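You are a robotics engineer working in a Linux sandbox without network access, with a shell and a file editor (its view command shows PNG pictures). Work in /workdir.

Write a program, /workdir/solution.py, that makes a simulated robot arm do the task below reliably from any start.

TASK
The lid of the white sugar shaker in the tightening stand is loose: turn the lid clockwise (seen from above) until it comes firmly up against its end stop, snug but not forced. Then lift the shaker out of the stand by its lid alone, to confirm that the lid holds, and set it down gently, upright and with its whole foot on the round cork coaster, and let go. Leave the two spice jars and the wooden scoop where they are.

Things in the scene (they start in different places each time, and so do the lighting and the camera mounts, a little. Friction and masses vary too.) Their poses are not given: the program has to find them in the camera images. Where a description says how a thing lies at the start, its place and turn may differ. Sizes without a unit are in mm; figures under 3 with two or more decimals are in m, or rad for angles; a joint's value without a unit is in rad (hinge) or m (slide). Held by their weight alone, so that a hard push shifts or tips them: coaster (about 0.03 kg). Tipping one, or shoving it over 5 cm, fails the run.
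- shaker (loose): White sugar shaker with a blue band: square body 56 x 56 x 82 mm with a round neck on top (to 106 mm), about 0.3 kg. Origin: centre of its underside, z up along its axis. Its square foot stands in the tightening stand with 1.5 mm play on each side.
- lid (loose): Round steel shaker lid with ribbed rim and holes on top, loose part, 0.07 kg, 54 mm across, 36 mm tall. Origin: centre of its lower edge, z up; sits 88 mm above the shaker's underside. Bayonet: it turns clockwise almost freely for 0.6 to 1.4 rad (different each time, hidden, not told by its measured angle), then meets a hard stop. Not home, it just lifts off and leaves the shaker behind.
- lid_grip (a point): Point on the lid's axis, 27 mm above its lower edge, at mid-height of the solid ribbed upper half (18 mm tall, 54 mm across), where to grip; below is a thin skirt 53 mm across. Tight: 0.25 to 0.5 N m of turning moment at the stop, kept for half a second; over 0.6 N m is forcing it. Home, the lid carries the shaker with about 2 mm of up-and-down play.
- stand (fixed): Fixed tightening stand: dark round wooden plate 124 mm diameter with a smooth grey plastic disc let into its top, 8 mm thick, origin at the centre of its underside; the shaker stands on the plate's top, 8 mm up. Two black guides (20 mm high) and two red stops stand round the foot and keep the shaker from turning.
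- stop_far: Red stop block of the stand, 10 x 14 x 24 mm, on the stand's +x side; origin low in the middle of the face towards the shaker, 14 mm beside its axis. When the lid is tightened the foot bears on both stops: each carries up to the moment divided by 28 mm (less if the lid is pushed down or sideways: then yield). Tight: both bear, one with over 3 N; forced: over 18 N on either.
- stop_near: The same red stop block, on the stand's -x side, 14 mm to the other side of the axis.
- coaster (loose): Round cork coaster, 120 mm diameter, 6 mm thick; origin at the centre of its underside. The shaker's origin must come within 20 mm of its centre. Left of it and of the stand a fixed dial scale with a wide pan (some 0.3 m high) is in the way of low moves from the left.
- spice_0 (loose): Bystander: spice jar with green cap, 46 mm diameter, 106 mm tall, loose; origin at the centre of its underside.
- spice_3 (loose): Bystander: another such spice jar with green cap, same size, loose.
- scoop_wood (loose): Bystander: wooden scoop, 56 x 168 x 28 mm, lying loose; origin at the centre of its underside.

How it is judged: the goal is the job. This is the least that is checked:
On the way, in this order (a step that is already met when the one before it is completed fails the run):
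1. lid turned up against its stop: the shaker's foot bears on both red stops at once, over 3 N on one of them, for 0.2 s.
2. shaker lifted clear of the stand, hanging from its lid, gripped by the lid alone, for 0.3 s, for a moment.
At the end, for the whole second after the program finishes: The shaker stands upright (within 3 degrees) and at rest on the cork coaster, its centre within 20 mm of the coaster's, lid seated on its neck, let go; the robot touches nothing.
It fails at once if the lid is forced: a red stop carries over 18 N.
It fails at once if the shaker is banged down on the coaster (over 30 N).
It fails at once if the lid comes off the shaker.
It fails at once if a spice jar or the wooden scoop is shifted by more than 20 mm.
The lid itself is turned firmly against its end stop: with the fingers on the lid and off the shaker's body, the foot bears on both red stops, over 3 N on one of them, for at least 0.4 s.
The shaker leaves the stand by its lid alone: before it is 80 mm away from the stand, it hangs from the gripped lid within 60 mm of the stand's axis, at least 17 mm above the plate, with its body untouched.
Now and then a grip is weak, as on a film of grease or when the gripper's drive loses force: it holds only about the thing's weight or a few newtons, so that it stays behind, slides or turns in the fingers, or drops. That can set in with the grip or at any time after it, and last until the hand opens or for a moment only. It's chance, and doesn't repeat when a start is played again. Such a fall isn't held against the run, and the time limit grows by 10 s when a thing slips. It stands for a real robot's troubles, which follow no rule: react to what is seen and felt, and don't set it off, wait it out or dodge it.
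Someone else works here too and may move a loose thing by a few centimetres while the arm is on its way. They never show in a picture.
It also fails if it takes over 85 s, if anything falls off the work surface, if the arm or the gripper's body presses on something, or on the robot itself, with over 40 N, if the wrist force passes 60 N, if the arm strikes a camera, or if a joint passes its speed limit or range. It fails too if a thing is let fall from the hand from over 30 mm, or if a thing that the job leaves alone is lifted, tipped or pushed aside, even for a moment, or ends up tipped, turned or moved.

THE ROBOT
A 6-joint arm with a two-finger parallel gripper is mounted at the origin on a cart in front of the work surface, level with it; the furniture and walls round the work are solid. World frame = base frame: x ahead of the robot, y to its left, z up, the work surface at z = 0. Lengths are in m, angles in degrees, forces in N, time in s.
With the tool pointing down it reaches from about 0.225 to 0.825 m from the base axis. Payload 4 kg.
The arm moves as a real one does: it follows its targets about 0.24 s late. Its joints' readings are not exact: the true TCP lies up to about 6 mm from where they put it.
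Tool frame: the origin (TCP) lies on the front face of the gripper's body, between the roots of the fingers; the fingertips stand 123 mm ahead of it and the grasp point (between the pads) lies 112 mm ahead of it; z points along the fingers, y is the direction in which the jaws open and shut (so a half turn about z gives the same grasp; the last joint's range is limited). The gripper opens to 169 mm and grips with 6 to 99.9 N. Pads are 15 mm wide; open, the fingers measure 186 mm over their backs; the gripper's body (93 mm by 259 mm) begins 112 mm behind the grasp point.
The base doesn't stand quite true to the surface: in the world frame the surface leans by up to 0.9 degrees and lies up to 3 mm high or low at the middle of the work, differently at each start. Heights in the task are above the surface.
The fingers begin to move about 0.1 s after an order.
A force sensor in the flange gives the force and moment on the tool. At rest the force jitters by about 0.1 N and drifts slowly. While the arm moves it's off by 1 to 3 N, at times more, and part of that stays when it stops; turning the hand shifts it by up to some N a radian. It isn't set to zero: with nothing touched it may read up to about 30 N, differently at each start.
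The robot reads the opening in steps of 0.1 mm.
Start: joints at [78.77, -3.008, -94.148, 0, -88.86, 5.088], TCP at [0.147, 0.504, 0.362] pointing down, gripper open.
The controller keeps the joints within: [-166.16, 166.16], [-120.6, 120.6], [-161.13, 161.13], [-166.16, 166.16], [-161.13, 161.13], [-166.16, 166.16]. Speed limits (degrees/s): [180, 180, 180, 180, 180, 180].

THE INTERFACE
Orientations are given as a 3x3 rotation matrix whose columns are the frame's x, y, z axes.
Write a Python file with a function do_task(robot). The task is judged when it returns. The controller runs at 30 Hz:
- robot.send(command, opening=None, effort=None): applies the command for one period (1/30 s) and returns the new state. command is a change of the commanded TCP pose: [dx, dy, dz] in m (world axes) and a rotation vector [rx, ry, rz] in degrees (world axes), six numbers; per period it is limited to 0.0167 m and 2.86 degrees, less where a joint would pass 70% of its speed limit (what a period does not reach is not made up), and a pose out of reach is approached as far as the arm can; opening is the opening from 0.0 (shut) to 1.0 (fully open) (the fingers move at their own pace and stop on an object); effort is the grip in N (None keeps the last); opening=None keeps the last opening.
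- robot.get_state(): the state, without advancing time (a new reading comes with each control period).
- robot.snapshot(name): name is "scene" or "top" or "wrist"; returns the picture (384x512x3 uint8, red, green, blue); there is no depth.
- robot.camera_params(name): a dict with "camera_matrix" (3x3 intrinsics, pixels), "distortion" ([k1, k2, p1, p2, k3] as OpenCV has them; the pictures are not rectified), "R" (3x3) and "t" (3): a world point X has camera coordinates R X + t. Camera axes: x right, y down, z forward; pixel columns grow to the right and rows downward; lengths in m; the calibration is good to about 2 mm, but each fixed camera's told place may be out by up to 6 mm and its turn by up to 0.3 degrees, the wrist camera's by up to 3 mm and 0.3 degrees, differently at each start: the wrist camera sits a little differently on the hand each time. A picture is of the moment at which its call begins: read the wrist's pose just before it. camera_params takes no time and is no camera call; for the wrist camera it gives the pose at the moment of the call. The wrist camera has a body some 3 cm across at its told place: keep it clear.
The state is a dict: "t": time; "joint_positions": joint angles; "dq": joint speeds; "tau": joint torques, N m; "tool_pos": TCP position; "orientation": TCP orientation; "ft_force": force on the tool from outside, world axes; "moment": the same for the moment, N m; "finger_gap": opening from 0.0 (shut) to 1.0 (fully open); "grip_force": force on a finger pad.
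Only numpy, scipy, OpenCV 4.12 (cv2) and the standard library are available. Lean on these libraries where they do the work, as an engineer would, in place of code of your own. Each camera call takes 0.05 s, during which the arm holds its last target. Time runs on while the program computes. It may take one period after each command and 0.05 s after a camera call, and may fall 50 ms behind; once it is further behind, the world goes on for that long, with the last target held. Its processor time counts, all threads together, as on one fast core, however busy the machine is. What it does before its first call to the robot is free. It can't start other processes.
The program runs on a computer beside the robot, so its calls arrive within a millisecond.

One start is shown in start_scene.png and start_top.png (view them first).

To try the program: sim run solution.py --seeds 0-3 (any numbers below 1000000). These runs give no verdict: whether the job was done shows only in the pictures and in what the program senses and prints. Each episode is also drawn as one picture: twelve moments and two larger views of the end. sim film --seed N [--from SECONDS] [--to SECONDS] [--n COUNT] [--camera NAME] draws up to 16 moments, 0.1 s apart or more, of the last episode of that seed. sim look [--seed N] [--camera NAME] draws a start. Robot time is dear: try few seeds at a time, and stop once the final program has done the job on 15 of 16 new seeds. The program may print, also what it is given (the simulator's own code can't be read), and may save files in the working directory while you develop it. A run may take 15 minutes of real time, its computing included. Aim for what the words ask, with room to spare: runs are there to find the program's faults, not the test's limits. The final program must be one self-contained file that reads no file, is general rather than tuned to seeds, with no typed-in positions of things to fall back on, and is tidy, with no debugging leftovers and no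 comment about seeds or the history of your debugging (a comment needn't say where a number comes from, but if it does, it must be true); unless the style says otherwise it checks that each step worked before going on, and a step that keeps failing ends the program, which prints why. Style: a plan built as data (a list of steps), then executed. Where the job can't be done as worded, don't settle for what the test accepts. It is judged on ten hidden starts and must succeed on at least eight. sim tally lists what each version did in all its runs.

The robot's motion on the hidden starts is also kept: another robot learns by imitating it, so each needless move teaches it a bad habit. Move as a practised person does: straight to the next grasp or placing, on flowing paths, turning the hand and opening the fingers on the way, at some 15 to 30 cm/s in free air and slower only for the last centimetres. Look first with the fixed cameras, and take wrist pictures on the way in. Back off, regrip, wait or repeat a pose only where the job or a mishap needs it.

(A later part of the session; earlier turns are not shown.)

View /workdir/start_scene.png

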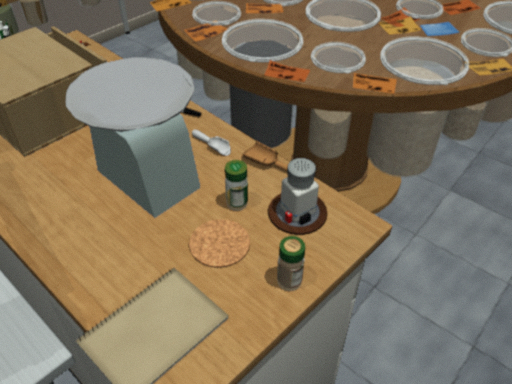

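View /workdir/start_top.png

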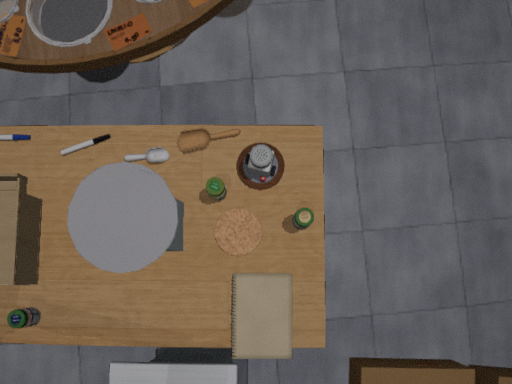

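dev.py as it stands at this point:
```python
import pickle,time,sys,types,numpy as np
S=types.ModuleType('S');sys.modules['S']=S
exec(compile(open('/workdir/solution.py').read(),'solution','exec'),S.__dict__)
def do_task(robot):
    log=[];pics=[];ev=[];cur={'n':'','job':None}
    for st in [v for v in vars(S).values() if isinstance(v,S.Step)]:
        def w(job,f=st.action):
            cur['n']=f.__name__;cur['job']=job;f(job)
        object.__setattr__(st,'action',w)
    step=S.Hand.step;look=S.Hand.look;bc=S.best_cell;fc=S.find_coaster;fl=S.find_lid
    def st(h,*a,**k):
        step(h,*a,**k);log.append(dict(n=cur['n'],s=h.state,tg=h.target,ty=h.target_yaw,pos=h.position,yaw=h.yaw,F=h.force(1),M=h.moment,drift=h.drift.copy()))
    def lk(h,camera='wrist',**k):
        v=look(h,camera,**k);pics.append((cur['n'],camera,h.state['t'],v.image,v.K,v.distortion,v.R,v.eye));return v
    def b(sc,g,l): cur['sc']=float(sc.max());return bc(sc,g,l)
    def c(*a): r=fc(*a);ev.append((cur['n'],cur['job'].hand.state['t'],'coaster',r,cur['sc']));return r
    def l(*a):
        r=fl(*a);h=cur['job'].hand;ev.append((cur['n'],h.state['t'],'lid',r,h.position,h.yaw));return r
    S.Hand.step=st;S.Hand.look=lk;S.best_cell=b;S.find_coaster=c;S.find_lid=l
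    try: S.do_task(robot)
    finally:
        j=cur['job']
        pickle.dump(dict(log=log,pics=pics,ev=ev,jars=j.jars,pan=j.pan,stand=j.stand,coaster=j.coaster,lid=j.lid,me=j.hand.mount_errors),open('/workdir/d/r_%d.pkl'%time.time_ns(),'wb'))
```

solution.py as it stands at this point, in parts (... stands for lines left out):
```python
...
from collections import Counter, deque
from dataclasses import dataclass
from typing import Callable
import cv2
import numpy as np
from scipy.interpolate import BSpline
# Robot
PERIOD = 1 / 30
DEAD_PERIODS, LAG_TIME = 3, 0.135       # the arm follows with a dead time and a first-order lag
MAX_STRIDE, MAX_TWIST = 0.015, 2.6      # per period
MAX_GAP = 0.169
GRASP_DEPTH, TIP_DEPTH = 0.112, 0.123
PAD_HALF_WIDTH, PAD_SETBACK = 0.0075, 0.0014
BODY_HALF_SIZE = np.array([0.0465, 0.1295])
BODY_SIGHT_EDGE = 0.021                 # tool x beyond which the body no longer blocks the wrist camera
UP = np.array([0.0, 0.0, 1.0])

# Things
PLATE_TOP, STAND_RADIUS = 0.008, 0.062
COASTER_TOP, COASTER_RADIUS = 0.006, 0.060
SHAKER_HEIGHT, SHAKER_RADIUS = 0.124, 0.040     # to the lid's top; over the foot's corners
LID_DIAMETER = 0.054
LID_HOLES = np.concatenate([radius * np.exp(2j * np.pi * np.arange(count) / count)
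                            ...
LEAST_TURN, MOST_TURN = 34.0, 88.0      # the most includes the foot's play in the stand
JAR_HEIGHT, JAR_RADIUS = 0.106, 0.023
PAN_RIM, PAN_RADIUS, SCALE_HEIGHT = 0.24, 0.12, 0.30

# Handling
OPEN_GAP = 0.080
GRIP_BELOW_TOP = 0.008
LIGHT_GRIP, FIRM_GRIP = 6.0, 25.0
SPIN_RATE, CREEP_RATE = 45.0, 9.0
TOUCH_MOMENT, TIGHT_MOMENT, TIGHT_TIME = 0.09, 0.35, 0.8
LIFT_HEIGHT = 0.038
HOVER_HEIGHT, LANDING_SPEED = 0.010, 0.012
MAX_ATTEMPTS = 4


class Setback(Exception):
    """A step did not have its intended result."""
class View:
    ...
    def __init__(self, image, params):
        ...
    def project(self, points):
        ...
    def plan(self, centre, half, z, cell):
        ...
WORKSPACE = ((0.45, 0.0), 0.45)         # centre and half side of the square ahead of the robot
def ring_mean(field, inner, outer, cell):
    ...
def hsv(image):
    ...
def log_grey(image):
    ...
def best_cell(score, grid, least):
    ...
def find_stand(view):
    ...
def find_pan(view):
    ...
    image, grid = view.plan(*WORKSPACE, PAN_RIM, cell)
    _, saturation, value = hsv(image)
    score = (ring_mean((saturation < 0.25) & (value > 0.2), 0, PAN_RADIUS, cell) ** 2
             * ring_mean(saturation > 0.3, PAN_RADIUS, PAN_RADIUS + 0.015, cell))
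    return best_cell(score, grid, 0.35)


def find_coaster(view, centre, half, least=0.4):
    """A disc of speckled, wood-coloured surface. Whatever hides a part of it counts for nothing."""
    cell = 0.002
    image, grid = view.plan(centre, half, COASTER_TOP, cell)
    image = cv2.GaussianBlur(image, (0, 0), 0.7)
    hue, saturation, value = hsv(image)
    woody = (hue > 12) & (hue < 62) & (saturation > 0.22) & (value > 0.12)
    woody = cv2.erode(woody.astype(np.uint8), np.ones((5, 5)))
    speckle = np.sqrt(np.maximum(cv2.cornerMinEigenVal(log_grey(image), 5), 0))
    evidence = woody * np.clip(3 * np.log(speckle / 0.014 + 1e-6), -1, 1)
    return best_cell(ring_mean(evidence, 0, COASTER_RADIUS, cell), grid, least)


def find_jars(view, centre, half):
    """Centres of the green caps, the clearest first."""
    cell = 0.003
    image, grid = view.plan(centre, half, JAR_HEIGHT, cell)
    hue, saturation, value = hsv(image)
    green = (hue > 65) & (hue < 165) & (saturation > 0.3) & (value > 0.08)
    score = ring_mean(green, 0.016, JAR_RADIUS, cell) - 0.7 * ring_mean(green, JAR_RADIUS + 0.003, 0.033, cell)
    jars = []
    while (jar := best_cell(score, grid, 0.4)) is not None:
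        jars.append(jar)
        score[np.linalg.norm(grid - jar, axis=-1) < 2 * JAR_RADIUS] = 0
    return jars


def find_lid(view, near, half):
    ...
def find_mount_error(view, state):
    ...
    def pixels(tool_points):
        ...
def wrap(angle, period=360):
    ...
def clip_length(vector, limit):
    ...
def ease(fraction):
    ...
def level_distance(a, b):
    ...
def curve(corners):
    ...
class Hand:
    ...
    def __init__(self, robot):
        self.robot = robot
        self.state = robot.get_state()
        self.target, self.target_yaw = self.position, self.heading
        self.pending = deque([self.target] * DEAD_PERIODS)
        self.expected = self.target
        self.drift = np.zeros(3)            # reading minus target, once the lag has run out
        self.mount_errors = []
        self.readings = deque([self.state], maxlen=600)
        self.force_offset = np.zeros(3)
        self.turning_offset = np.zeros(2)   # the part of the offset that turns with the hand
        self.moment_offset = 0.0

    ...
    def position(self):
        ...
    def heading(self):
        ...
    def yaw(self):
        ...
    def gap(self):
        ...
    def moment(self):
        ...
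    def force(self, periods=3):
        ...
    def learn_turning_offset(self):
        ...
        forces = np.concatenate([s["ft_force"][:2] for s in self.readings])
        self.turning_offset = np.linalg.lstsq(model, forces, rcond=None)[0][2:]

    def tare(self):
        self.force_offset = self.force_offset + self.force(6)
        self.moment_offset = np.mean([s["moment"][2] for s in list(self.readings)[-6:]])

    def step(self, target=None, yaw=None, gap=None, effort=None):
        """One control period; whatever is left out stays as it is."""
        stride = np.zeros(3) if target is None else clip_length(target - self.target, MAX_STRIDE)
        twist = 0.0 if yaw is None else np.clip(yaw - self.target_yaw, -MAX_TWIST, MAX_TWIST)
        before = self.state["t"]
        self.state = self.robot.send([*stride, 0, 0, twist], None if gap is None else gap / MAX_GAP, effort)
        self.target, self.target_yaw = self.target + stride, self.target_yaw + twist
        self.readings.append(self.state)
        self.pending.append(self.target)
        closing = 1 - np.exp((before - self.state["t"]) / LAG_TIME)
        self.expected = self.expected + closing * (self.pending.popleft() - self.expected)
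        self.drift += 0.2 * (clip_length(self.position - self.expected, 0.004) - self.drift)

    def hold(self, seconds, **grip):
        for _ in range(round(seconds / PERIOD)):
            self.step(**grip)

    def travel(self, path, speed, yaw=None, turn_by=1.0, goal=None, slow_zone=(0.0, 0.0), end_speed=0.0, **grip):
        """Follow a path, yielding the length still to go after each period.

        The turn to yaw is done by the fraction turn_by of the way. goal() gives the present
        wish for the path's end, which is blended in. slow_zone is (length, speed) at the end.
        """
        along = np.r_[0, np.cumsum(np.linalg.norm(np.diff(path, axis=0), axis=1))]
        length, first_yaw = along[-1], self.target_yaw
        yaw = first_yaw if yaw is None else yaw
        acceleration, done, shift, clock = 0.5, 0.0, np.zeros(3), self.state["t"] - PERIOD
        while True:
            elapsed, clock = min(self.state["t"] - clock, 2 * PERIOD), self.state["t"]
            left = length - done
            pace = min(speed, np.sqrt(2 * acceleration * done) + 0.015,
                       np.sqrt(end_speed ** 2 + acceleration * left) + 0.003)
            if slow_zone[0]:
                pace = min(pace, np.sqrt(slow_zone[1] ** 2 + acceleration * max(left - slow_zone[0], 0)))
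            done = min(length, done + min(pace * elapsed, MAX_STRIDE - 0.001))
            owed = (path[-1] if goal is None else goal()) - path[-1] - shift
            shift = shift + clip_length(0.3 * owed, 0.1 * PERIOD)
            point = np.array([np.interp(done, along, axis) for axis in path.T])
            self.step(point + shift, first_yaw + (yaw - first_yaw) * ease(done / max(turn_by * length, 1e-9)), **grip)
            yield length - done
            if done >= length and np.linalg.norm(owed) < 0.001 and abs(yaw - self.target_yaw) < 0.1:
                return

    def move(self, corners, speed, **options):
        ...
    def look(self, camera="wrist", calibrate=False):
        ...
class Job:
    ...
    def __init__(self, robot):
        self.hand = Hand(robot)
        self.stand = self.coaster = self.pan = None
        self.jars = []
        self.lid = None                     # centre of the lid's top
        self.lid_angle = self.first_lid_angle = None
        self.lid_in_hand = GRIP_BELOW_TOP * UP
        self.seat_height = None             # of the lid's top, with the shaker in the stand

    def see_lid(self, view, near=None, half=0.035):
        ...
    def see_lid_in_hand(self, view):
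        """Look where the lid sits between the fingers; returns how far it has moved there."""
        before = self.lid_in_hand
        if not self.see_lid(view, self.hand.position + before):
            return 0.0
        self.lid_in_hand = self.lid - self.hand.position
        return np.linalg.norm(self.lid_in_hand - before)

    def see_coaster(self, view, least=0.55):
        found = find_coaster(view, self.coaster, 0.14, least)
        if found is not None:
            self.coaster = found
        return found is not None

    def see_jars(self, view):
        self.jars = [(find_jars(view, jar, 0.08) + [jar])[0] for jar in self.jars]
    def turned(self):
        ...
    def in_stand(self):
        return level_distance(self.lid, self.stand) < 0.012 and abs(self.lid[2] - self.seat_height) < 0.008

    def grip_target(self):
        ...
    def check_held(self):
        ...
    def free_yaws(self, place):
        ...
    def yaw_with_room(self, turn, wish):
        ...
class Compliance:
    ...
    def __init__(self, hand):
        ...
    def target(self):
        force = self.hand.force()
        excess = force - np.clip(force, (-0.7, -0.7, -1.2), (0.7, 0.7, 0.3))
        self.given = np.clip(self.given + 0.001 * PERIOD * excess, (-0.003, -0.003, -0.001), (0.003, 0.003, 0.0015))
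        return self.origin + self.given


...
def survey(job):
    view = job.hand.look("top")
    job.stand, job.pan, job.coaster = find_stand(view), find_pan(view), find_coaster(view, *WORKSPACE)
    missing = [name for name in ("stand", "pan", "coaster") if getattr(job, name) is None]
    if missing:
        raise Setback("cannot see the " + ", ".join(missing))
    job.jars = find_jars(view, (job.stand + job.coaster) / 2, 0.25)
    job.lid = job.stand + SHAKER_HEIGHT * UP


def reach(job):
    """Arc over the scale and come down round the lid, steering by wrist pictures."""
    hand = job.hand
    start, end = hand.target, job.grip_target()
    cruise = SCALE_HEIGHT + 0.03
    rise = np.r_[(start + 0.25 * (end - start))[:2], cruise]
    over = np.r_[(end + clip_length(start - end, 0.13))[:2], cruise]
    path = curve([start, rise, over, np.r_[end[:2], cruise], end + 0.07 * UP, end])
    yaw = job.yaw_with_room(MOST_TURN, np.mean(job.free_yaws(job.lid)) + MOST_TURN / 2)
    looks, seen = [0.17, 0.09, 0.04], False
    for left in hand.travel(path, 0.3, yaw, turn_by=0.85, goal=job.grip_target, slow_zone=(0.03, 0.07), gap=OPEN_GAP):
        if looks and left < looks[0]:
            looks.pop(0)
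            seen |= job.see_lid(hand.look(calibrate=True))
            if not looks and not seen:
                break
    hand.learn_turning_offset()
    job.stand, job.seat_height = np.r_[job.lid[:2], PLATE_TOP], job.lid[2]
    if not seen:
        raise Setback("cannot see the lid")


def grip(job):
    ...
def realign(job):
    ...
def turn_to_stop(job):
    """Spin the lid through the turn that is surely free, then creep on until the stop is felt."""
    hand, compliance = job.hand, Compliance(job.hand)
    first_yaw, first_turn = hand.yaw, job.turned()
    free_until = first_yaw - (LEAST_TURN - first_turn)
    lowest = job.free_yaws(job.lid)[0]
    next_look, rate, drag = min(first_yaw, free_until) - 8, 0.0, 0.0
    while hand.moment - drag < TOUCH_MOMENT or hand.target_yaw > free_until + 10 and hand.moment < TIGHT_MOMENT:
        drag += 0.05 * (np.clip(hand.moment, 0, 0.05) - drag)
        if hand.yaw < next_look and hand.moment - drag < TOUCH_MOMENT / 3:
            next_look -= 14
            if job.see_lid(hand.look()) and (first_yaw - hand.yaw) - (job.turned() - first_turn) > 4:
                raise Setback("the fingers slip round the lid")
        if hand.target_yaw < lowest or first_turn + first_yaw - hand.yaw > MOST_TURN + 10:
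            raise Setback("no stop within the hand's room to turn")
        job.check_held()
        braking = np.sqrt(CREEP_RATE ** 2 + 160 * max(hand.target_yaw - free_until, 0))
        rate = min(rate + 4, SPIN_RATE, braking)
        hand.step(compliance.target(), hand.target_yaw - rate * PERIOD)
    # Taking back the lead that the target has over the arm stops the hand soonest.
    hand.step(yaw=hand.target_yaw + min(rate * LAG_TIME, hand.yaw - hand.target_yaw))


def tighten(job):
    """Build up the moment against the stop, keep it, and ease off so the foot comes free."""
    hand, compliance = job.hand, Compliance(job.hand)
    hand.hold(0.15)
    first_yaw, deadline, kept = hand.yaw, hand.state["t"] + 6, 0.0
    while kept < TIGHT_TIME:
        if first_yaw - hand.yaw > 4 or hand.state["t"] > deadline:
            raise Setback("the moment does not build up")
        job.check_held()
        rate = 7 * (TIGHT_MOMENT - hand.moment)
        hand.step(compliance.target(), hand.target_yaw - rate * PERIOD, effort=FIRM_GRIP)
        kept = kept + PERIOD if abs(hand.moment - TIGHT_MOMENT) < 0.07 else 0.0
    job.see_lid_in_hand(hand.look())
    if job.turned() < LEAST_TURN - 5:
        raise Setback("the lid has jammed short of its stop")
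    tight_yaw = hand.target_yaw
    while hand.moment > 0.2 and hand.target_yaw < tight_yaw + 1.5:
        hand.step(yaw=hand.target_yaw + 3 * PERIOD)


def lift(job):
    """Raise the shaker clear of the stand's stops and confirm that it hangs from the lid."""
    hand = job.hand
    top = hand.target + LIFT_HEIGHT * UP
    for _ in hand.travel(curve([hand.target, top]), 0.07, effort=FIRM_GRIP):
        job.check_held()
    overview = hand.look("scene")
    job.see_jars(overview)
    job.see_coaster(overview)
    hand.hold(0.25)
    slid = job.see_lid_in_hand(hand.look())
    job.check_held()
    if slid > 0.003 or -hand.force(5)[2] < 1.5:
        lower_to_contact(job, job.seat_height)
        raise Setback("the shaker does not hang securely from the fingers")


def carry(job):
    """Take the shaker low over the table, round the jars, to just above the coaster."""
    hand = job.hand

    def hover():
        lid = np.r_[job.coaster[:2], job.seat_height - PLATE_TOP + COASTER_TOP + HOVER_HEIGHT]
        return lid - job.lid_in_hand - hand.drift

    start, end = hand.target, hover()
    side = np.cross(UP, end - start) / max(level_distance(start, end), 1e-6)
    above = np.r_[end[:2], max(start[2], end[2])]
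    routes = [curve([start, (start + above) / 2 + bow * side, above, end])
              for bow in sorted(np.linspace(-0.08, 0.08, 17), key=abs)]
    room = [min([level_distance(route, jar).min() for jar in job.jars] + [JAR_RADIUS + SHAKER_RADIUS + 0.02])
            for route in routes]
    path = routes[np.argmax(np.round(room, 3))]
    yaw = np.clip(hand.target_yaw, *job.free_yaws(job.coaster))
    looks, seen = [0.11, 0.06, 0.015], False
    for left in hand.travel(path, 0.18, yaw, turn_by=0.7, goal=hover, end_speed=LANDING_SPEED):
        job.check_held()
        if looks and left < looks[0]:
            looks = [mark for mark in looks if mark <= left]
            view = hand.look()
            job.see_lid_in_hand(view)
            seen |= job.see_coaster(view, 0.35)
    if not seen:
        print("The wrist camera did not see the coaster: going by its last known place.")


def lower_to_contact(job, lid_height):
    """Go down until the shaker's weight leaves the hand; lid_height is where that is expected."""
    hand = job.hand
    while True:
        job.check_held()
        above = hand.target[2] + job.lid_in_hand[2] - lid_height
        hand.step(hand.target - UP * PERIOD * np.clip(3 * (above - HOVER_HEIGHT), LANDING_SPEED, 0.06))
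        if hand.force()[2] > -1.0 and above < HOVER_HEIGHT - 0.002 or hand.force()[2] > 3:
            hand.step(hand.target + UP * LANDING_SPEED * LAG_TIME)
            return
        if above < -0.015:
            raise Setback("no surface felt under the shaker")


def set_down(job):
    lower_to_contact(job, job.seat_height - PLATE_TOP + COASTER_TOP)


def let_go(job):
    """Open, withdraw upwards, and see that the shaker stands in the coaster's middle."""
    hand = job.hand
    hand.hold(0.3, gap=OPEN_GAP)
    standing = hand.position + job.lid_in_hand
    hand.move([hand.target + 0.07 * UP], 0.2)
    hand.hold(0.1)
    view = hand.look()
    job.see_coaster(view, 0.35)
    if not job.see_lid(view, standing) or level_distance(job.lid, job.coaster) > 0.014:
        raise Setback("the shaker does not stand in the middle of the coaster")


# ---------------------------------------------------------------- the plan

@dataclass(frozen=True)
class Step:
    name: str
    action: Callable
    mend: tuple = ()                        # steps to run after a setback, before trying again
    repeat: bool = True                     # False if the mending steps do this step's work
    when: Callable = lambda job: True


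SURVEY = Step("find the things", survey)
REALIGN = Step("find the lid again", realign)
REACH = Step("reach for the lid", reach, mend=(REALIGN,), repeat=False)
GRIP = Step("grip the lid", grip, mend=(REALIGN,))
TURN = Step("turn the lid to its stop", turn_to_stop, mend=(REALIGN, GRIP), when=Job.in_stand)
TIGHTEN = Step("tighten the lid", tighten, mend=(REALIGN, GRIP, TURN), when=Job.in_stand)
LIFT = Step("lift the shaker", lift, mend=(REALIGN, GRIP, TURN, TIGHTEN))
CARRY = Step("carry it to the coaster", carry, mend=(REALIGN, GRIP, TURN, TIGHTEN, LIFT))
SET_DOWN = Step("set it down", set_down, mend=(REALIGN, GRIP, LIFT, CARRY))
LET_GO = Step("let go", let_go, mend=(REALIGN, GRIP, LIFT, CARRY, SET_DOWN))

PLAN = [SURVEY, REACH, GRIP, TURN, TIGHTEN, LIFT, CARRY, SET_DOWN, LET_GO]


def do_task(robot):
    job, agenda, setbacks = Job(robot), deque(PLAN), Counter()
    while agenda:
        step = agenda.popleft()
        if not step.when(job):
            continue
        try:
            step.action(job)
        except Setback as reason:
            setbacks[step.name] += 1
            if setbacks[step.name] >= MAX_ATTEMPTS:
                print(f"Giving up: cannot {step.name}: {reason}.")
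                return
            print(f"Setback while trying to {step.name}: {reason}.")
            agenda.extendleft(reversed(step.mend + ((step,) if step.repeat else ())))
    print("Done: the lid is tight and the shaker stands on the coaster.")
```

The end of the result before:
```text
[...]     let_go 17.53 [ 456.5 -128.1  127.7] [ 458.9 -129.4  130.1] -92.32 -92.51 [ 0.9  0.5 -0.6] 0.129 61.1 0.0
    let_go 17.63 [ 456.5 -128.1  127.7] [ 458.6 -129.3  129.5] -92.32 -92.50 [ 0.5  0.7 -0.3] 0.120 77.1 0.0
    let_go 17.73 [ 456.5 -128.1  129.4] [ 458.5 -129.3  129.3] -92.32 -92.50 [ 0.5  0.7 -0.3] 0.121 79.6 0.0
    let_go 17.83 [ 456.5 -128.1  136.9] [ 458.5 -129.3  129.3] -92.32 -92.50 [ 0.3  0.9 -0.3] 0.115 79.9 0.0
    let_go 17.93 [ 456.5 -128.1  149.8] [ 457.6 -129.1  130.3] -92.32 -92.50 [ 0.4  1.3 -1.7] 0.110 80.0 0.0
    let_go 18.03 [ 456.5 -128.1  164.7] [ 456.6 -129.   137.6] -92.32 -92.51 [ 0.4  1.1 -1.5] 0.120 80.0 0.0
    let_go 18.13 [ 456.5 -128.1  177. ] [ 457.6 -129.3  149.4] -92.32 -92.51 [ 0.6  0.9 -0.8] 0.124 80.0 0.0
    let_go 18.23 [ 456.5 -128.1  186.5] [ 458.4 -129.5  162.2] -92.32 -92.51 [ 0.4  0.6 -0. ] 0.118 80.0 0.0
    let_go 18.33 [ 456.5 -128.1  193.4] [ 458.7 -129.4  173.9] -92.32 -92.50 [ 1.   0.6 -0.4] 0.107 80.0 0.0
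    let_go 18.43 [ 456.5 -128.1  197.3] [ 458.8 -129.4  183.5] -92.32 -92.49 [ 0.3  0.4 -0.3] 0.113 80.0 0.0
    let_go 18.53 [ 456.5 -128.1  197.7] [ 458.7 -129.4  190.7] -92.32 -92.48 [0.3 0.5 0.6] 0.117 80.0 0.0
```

```bash
cd /workdir; cat > a9.py <<'E'
import pickle,glob,sys
from solution import *
np.set_printoptions(precision=3,suppress=True,linewidth=200)
ims=[]
for f in sorted(glob.glob('d/r_*.pkl'))[-3:]:
    d=pickle.load(open(f,'rb'));L=d['log']
    print(np.array(d['me'])*1000)
    R=[l for l in L if l['n'] in('reach','grip','turn_to_stop','carry')]
    print([(l['n'][0],round(l['yaw']),round(float(l['s']['moment'][2]),3)) for l in R[::9]])
    row=[]
    for n,c,t,im,K,dist,Rm,eye in d['pics']:
        if n in('carry','let_go'):
            v=View(im,dict(camera_matrix=K,distortion=dist,R=Rm,t=-Rm@eye))
            image,_=v.plan(d['coaster'],.11,.006,.002);g=cv2.GaussianBlur(image,(0,0),.7)
            hue,sat,val=hsv(g);woody=cv2.erode(((hue > 12) & (hue < 62) & (sat > 0.22) & (val > 0.12)).astype('u1'),np.ones((5,5)))
            sp=np.sqrt(np.maximum(cv2.cornerMinEigenVal(log_grey(g),5),0));e=woody*np.clip(3*np.log(sp/.014+1e-6),-1,1)
            e=cv2.resize(np.dstack([(128+127*e).astype('u1')]*3),(222,222));cv2.circle(e,(111,111),60,(255,0,0))
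            row.append(np.hstack([v.plan(d['coaster'],.1105,.006,.001)[0][:222,:222],e]))
    ims.append(np.hstack(row))
cv2.imwrite('d/o.png',np.vstack(ims)[...,::-1])
E
python3 a9.py
```

View /workdir/d/o.png

```text
[[ 3.7  -0.45 -3.65]
 [ 3.45 -0.3  -2.65]
 [ 3.3  -0.45 -2.65]]
[('r', 74, -0.048), ('r', 74, -0.044), ('r', 71, -0.046), ('r', 63, -0.043), ('r', 48, -0.049), ('r', 29, -0.038), ('r', 8, -0.028), ('r', -13, -0.006), ('r', -32, 0.013), ('r', -47, 0.014), ('r', -56, 0.022), ('r', -57, 0.042), ('r', -57, 0.025), ('r', -57, 0.035), ('g', -57, 0.029), ('g', -57, 0.032), ('t', -57, 0.042), ('t', -63, 0.05), ('t', -75, 0.05), ('t', -86, 0.057), ('t', -92, 0.065), ('t', -95, 0.054), ('t', -98, 0.047), ('t', -101, 0.066), ('t', -103, 0.094), ('c', -103, 0.048), ('c', -103, 0.054), ('c', -103, 0.056), ('c', -103, 0.047)]
[[ 3.3   2.7  -3.65]
 [ 3.15  2.55 -3.65]
 [ 3.15  2.4  -2.65]]
[('r', 74, -0.1), ('r', 74, -0.106), ('r', 72, -0.101), ('r', 67, -0.109), ('r', 57, -0.125), ('r', 45, -0.133), ('r', 31, -0.14), ('r', 16, -0.159), ('r', 2, -0.152), ('r', -9, -0.138), ('r', -18, -0.147), ('r', -23, -0.134), ('r', -23, -0.137), ('r', -23, -0.139), ('r', -23, -0.141), ('g', -23, -0.139), ('g', -23, -0.142), ('t', -23, -0.13), ('t', -29, -0.113), ('t', -41, -0.116), ('t', -52, -0.088), ('t', -57, -0.063), ('t', -60, -0.066), ('t', -63, -0.072), ('t', -66, -0.074), ('t', -68, -0.053), ('t', -71, -0.059), ('t', -74, -0.055), ('t', -76, -0.047), ('t', -79, -0.049), ('t', -82, -0.037), ('t', -85, -0.035), ('t', -87, -0.018), ('t', -90, 0.001), ('c', -92, -0.012), ('c', -92, -0.009), ('c', -92, -0.011), ('c', -92, -0.006)]
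[[ 3.3  -0.6  -0.65]
 [ 3.15 -0.6  -1.65]
 [ 3.15 -0.6  -1.65]]
[('r', 74, -0.1), ('r', 74, -0.105), ('r', 72, -0.107), ('r', 64, -0.108), ('r', 50, -0.098), ('r', 33, -0.094), ('r', 14, -0.073), ('r', -6, -0.056), ('r', -24, -0.046), ('r', -38, -0.03), ('r', -47, -0.017), ('r', -49, -0.006), ('r', -49, -0.012), ('r', -49, -0.017), ('g', -49, -0.008), ('g', -49, -0.012), ('t', -49, -0.007), ('t', -53, 0.005), ('t', -64, 0.003), ('t', -76, 0.023), ('t', -82, 0.028), ('t', -86, 0.029), ('t', -89, 0.025), ('t', -92, 0.016), ('t', -94, 0.015), ('t', -97, 0.028), ('t', -99, 0.018), ('t', -102, 0.02), ('t', -105, 0.029), ('t', -108, 0.02), ('t', -110, 0.022), ('t', -113, 0.019), ('t', -115, 0.033), ('t', -118, 0.041), ('c', -118, 0.023), ('c', -118, 0.018), ('c', -118, 0.025), ('c', -118, 0.012)]
```

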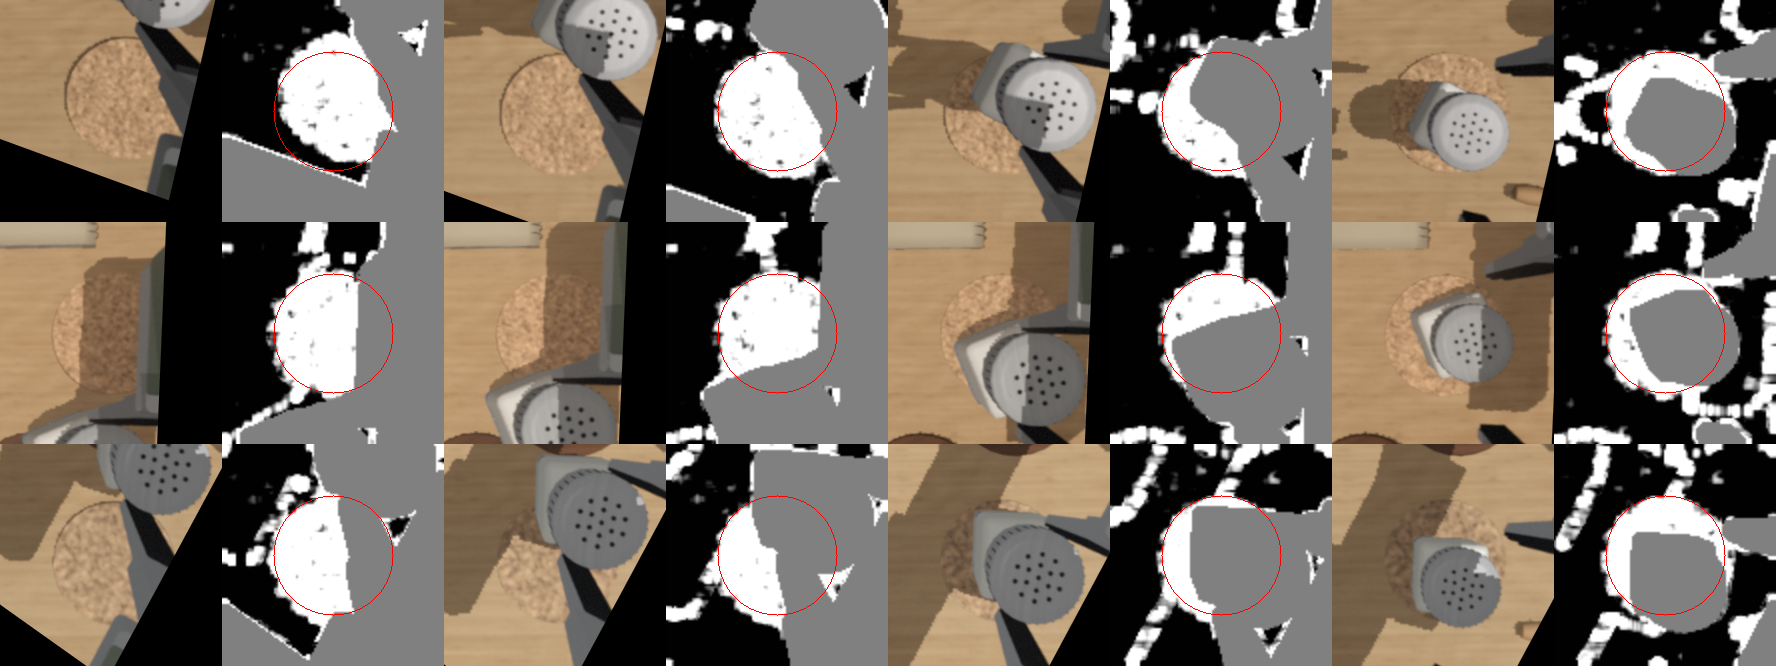

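```bash
cd /workdir; python3 - <<'E'
s=open('solution.py').read()
def rep(a,b):
    global s
    assert s.count(a)==1,a
    s=s.replace(a,b)
def block(a,b,new):
    global s
    i=s.index(a);j=s.index(b,i);s=s[:i]+new+s[j:]
block('def find_coaster','def find_jars','''def find_coaster(view, centre, half, least, loyalty=0.0):
    """A disc of speckled, wood-coloured surface.

    Whatever hides a part of it, and the edges of shadows, count for nothing. Loyalty favours
    the given centre where the picture leaves the place in doubt.
    """
    cell, halo = 0.002, 0.003
    image, grid = view.plan(centre, half, COASTER_TOP, cell)
    image = cv2.GaussianBlur(image, (0, 0), 0.7)
    hue, saturation, value = hsv(image)
    woody = (hue > 12) & (hue < 62) & (saturation > 0.22) & (value > 0.12)
    spread = np.sqrt(np.maximum(cv2.cornerEigenValsAndVecs(log_grey(image), 5, 3)[..., :2], 1e-12))
    edge, speckle = spread.max(2), spread.min(2)
    telling = cv2.erode(woody.astype(np.uint8), np.ones((5, 5))) * (edge < 0.11)
    evidence = telling * np.clip(3 * np.log(speckle / np.maximum(0.014, 0.3 * edge)), -1, 1)
    straying = np.minimum(np.linalg.norm(grid[..., :2] - centre[:2], axis=-1) / 0.015, 1)
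    return best_cell(ring_mean(evidence, 0, COASTER_RADIUS + halo, cell) - loyalty * straying, grid, least)


''')
rep("find_coaster(view, *WORKSPACE)","find_coaster(view, *WORKSPACE, 0.3)")
rep('''    def see_coaster(self, view, least=0.55):
        found = find_coaster(view, self.coaster, 0.14, least)
''','''    def see_coaster(self, view, least=0.13):
        found = find_coaster(view, self.coaster, 0.14, least, loyalty=0.025)
''')
s=s.replace("job.see_coaster(view, 0.35)","job.see_coaster(view)").replace("job.see_coaster(overview)","job.see_coaster(overview, least=0.45)")
rep('''            owed = (path[-1] if goal is None else goal()) - path[-1] - shift
            shift = shift + clip_length(0.3 * owed, 0.1 * PERIOD)
''','''            shift = shift + clip_length(0.3 * (goal() - path[-1] - shift), 0.1 * PERIOD)
''')
rep('''            if done >= length and np.linalg.norm(owed) < 0.001 and abs(yaw - self.target_yaw) < 0.1:''',
'''            if done >= length and np.linalg.norm(goal() - self.target) < 0.001 and abs(yaw - self.target_yaw) < 0.1:''')
rep('''        yaw = first_yaw if yaw is None else yaw
''','''        yaw = first_yaw if yaw is None else yaw
        goal = goal or (lambda: path[-1])
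''')
rep('''        self.seat_height = None             # of the lid's top, with the shaker in the stand
''','''        self.seat_height = PLATE_TOP + SHAKER_HEIGHT    # of the lid's top, with the shaker in the stand
        self.tightened = False
        self.delivered = False              # the shaker was seen standing free in the coaster's middle
''')
rep('''        return level_distance(self.lid, self.stand) < 0.012 and abs(self.lid[2] - self.seat_height) < 0.008
''','''        seated = level_distance(self.lid, self.stand) < 0.012 and abs(self.lid[2] - self.seat_height) < 0.008
        return seated or not self.tightened

    def coaster_seat(self):
        """Where the lid's top is when the shaker stands in the middle of the coaster."""
        return np.r_[self.coaster[:2], self.seat_height - PLATE_TOP + COASTER_TOP]

    def see_if_delivered(self, view):
        self.see_coaster(view)
        miss = self.lid - self.coaster_seat()
        self.delivered = np.linalg.norm(miss[:2]) < 0.014 and abs(miss[2]) < 0.012
''')
rep("(0.003, 0.003, 0.0015)","(0.003, 0.003, 0.0013)")
rep("0.09, 0.35, 0.8","0.08, 0.34, 0.8")
rep('''    job.lid = job.stand + SHAKER_HEIGHT * UP
''','''    job.lid = job.stand + SHAKER_HEIGHT * UP
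    job.hand.look(calibrate=True)
''')
block("    looks, seen = [0.17","def tighten",'''    looks, seen = [0.3, 0.17, 0.09, 0.04], False
    for left in hand.travel(path, 0.3, yaw, turn_by=0.85, goal=job.grip_target, slow_zone=(0.03, 0.07)):
        if looks and left < looks[0]:
            mark = looks.pop(0)
            view = hand.look(calibrate=mark > 0.1)
            if mark < 0.2:
                hand.set_fingers(OPEN_GAP)
                seen |= job.see_lid(view)
            if not looks and not seen:
                break
    hand.learn_turning_offset()
    if not seen:
        raise Setback("cannot see the lid")


def look_again(job):
    """After a setback: open the hand and find the lid, from higher up if need be."""
    hand = job.hand
    hand.set_fingers(OPEN_GAP)
    hand.hold(0.35)
    standing = np.r_[hand.position[:2], job.seat_height]
    if not job.see_lid(view := hand.look(), standing, 0.06):
        hand.move([np.r_[hand.target[:2], job.seat_height + 0.09]], 0.2)
        hand.hold(0.3)
        if not job.see_lid(view := hand.look(), standing, 0.12):
            raise Setback("cannot see the lid of an upright shaker")
    if not job.in_stand():
        job.see_if_delivered(view)


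def realign(job):
    """Put the open fingers round the lid again, with room for the rest of its turn."""
    hand = job.hand
    yaw = job.yaw_with_room(max(MOST_TURN - job.turned(), 10) if job.in_stand() else SNUG_TURN, hand.target_yaw)
    end = job.grip_target()
    if level_distance(end, hand.target) < 0.008:
        hand.move([end], 0.08, yaw=yaw)
    else:
        clear = max(hand.target[2], job.lid[2] + 0.03)
        hand.move([np.r_[hand.target[:2], clear], np.r_[(hand.target + end)[:2] / 2, clear], np.r_[end[:2], clear],
                   np.r_[end[:2], job.lid[2] + 0.015], end], 0.15, yaw=yaw, slow_zone=(0.03, 0.06))


def grip(job):
    hand = job.hand
    hand.hold(0.25)
    if not job.see_lid(hand.look()) or np.linalg.norm(job.lid - GRIP_BELOW_TOP * UP - hand.position) > 0.005:
        raise Setback("the fingers are not round the lid")
    hand.set_fingers(0.0, LIGHT_GRIP)
    hand.hold(0.1)
    hand.tare()
    hand.hold(0.2)
    job.check_held()
    job.lid_in_hand = job.lid - hand.position
    if not job.tightened:
        job.stand, job.seat_height = np.r_[job.lid[:2], PLATE_TOP], job.lid[2]


def turn_to_stop(job):
    """Spin the lid through the turn that is surely free, then creep on until the stop is felt."""
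    hand, compliance = job.hand, Compliance(job.hand)
    first_yaw, first_turn = hand.yaw, job.turned()
    free_until = first_yaw - (LEAST_TURN - first_turn)
    lowest = job.free_yaws(job.lid)[0]
    next_look, rate = min(first_yaw, free_until) - 8, 0.0
    while hand.moment < TOUCH_MOMENT:
        # The sensor's zero wanders as the hand turns, far more slowly than the moment rises at the stop.
        wander = MOMENT_WANDER * rate * PERIOD
        hand.moment_offset += np.clip(0.3 * hand.moment, -wander, wander)
        if hand.yaw < next_look and hand.moment < TOUCH_MOMENT / 4:
            next_look -= 14
            if job.see_lid(hand.look()) and (first_yaw - hand.yaw) - (job.turned() - first_turn) > 4:
                raise Setback("the fingers slip round the lid")
        if hand.target_yaw < lowest or first_turn + first_yaw - hand.yaw > MOST_TURN + 10:
            raise Setback("no stop within the hand's room to turn")
        job.check_held()
        braking = np.sqrt(CREEP_RATE ** 2 + 160 * max(hand.target_yaw - free_until, 0))
        rate = min(rate + 4, SPIN_RATE, braking)
        hand.step(compliance.target(), hand.target_yaw - rate * PERIOD)
    hand.halt_turn(rate)


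''')
rep('''def lift(job):''','''def snug(job):
    """After a fall outside the stand: turn the lid home again, with the shaker's weight holding against it."""
    hand = job.hand
    end = hand.target_yaw - SNUG_TURN
    while hand.target_yaw > end and hand.moment < TOUCH_MOMENT:
        hand.step(yaw=hand.target_yaw - CREEP_RATE * PERIOD)
    hand.halt_turn(CREEP_RATE)
    job.see_lid_in_hand(hand.look())


def lift(job):''')
rep("SPIN_RATE, CREEP_RATE = 45.0, 9.0\n","SPIN_RATE, CREEP_RATE = 45.0, 9.0\nSNUG_TURN = 12.0\n")
rep("BODY_HALF_SIZE = ","MOMENT_WANDER = 0.004                   # the most that the moment's zero shifts per degree of turn\nBODY_HALF_SIZE = ")
rep('''    def step(self, target=None, yaw=None, gap=None, effort=None):''','''    def set_fingers(self, gap, effort=None):
        """Takes effect with the next period."""
        self.opening, self.effort = gap / MAX_GAP, effort

    def step(self, target=None, yaw=None):''')
rep("None if gap is None else gap / MAX_GAP, effort)","self.opening, self.effort)")
rep("        self.mount_errors = []\n","        self.opening = self.effort = None\n        self.mount_errors = []\n")
rep('''    def hold(self, seconds, **grip):
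        for _ in range(round(seconds / PERIOD)):
            self.step(**grip)
''','''    def hold(self, seconds):
        for _ in range(round(seconds / PERIOD)):
            self.step()

    def halt_turn(self, rate):
        """End a clockwise turn soonest, by taking back the lead that the target has over the arm."""
        self.step(yaw=self.target_yaw + min(rate * LAG_TIME, self.yaw - self.target_yaw))
''')
rep(", end_speed=0.0, **grip):",", end_speed=0.0):")
rep("1e-9)), **grip)","1e-9)))")
rep("    hand.hold(0.15)\n    first_yaw, deadline","    hand.hold(0.15)\n    hand.set_fingers(0.0, FIRM_GRIP)\n    first_yaw, deadline")
rep("rate * PERIOD, effort=FIRM_GRIP)","rate * PERIOD)")
rep('''    tight_yaw = hand.target_yaw
''','''    job.tightened, tight_yaw = True, hand.target_yaw
''')
rep('''    top = hand.target + LIFT_HEIGHT * UP
    for _ in hand.travel(curve([hand.target, top]), 0.07, effort=FIRM_GRIP):''','''    rest_height = job.lid[2]
    hand.set_fingers(0.0, FIRM_GRIP)
    for _ in hand.travel(curve([hand.target, hand.target + LIFT_HEIGHT * UP]), 0.07):''')
rep("lower_to_contact(job, job.seat_height)\n","lower_to_contact(job, rest_height)\n")
rep('''        lid = np.r_[job.coaster[:2], job.seat_height - PLATE_TOP + COASTER_TOP + HOVER_HEIGHT]
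        return lid - job.lid_in_hand - hand.drift''','''        return job.coaster_seat() + HOVER_HEIGHT * UP - job.lid_in_hand - hand.drift''')
rep("[0.11, 0.06, 0.015], False","[0.11, 0.06, 0.02, 0.001], False")
block("def lower_to_contact","# ---------------------------------------------------------------- the plan",'''def lower_to_contact(job, lid_height):
    """Go down until the shaker's weight leaves the hand; lid_height is where that is expected."""
    hand = job.hand
    hanging = hand.force(10)[2]
    while hand.force()[2] - hanging < 2.0:
        job.check_held()
        hanging += 0.03 * (hand.force()[2] - hanging)
        above = hand.target[2] + hand.drift[2] + job.lid_in_hand[2] - lid_height
        if above < -0.018:
            raise Setback("no surface felt under the shaker")
        hand.step(hand.target - UP * PERIOD * np.clip(3 * (above - HOVER_HEIGHT), LANDING_SPEED, 0.06))
    hand.step(hand.target + UP * LANDING_SPEED * LAG_TIME)


def set_down(job):
    lower_to_contact(job, job.coaster_seat()[2])


def let_go(job):
    """Open, withdraw upwards, and see that the shaker stands in the coaster's middle."""
    hand = job.hand
    hand.set_fingers(OPEN_GAP)
    hand.hold(0.2)
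    hand.move([np.r_[hand.target[:2], job.seat_height + 0.06]], 0.2)
    hand.hold(0.1)
    if job.see_lid(view := hand.look(), job.coaster_seat(), 0.05):
        job.see_if_delivered(view)
    if not job.delivered:
        raise Setback("the shaker does not stand in the middle of the coaster")


''')
block("@dataclass","def do_task",'''@dataclass(frozen=True)
class Step:
    name: str
    action: Callable
    mend: tuple = ()                        # steps to run after a setback, before trying again
    repeat: bool = True                     # False if the mending steps do this step's work
    when: Callable = lambda job: not job.delivered


SURVEY = Step("find the things", survey)
LOOK_AGAIN = Step("find the lid again", look_again)
REALIGN = Step("return to the lid", realign)
REACH = Step("reach for the lid", reach, mend=(LOOK_AGAIN, REALIGN), repeat=False)
GRIP = Step("grip the lid", grip, mend=(LOOK_AGAIN, REALIGN))
REGRIP = (LOOK_AGAIN, REALIGN, GRIP)
TURN = Step("turn the lid to its stop", turn_to_stop, mend=REGRIP, when=Job.in_stand)
TIGHTEN = Step("tighten the lid", tighten, mend=(*REGRIP, TURN), when=Job.in_stand)
SNUG = Step("turn the lid home", snug, when=lambda job: not job.delivered and not job.in_stand())
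RETAKE = (*REGRIP, TURN, TIGHTEN, SNUG)
LIFT = Step("lift the shaker", lift, mend=RETAKE)
CARRY = Step("carry it to the coaster", carry, mend=(*RETAKE, LIFT))
SET_DOWN = Step("set it down", set_down, mend=(*RETAKE, LIFT, CARRY))
LET_GO = Step("let go", let_go, mend=(*RETAKE, LIFT, CARRY, SET_DOWN), when=lambda job: True)

PLAN = [SURVEY, REACH, GRIP, TURN, TIGHTEN, LIFT, CARRY, SET_DOWN, LET_GO]


''')
open('solution.py','w').write(s)
E
sed -i 's/def c(\*a): r=fc(\*a)/def c(*a,**k): r=fc(*a,**k)/' dev.py
cat > a10.py <<'E'
import pickle,glob,sys,time
import solution as S
from solution import *
np.set_printoptions(precision=3,suppress=True,linewidth=200)
sc=[];bc=S.best_cell;EV=[];rm=S.ring_mean
def b(score,grid,l): sc.append(round(float(score.max()),2)); return bc(score,grid,l)
def r(f,*a): EV.append(f);return rm(f,*a)
S.best_cell=b;S.ring_mean=r
if len(sys.argv)<3:
 for fn in sorted(glob.glob('d/s_*.pkl')):
  d=pickle.load(open(fn,'rb'));sc.clear();v=View(d['top'],d['top_p']);t=time.time();c=find_coaster(v,*WORKSPACE,.3);t=time.time()-t
  print(c,find_coaster(View(d['scene'],d['scene_p']),c,.14,.45,.025),len(find_jars(v,(.53,-.22),.25)),sc,round(t,3))
ims=[]
for f in sorted(glob.glob('d/r_*.pkl'))[-int(sys.argv[1]):]:
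    d=pickle.load(open(f,'rb'));row=[];c0=d['ev'][0][3];out=[]
    for n,c,t,im,K,dist,Rm,eye in d['pics']:
        if n in('carry','let_go'):
            v=View(im,dict(camera_matrix=K,distortion=dist,R=Rm,t=-Rm@eye))
            c=find_coaster(v,c0,.14,.13,.025);e=EV[-1];out.append((c if c is None else c[:2],sc[-1]))
            e=np.dstack([(128+127*e).astype('u1')]*3);im=v.plan(c0,.14,.006,.002)[0]
            if c is not None:
                for I in(e,im):cv2.circle(I,tuple((70+(c-c0)[1::-1]/.002).round().astype(int)),30,(255,0,0))
                c0=c
            row.append(np.hstack([im,e]))
    print(out);row=(row+[row[0]*0]*5)[:5];ims.append(np.hstack(row))
cv2.imwrite('d/o.png',cv2.resize(np.vstack(ims),None,fx=1.35,fy=1.35)[...,::-1])
E
python3 a10.py 3
```

View /workdir/d/o.png

```text
[ 0.642 -0.226  0.006] [ 0.638 -0.226  0.006] 2 [0.79, 0.61, 0.86, 0.85, 0.0] 0.062
[ 0.454 -0.122  0.006] [ 0.46  -0.128  0.006] 2 [0.73, 0.59, 0.84, 0.79, 0.09] 0.05
[ 0.594 -0.25   0.006] [ 0.59  -0.248  0.006] 2 [0.75, 0.6, 0.84, 0.82, 0.0] 0.048
[ 0.46  -0.18   0.006] [ 0.46  -0.182  0.006] 2 [0.52, 0.54, 0.86, 0.83, 0.03] 0.046
[ 0.456 -0.224  0.006] [ 0.462 -0.222  0.006] 2 [0.81, 0.68, 0.86, 0.78, 0.01] 0.048
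[ 0.62  -0.204  0.006] [ 0.612 -0.206  0.006] 2 [0.65, 0.45, 0.92, 0.82, 0.0] 0.047
[ 0.662 -0.258  0.006] [ 0.664 -0.252  0.006] 2 [0.66, 0.54, 0.78, 0.74, 0.0] 0.046
[ 0.662 -0.216  0.006] None 2 [0.53, 0.39, 0.93, 0.83, 0.0] 0.047
[ 0.626 -0.252  0.006] [ 0.63  -0.252  0.006] 2 [0.55, 0.52, 0.82, 0.79, 0.0] 0.046
[ 0.646 -0.228  0.006] [ 0.64  -0.228  0.006] 2 [0.79, 0.59, 0.85, 0.84, 0.0] 0.046
[ 0.464 -0.216  0.006] [ 0.468 -0.214  0.006] 2 [0.72, 0.75, 0.78, 0.78, 0.0] 0.048
[ 0.612 -0.274  0.006] [ 0.61  -0.278  0.006] 2 [0.68, 0.67, 0.83, 0.77, 0.02] 0.047
[ 0.604 -0.266  0.006] [ 0.604 -0.272  0.006] 2 [0.57, 0.56, 0.86, 0.82, 0.01] 0.049
[ 0.472 -0.162  0.006] [ 0.468 -0.162  0.006] 2 [0.75, 0.7, 0.85, 0.78, 0.0] 0.051
[(array([ 0.622, -0.202]), 0.6), (array([ 0.64, -0.21]), 0.57), (array([ 0.638, -0.212]), 0.27), (array([ 0.638, -0.212]), 0.27)]
[(array([ 0.462, -0.126]), 0.51), (array([ 0.462, -0.126]), 0.49), (array([ 0.462, -0.126]), 0.27), (array([ 0.462, -0.126]), 0.27)]
[(array([ 0.648, -0.224]), 0.48), (array([ 0.646, -0.222]), 0.31), (array([ 0.644, -0.224]), 0.18), (array([ 0.644, -0.224]), 0.31)]
```

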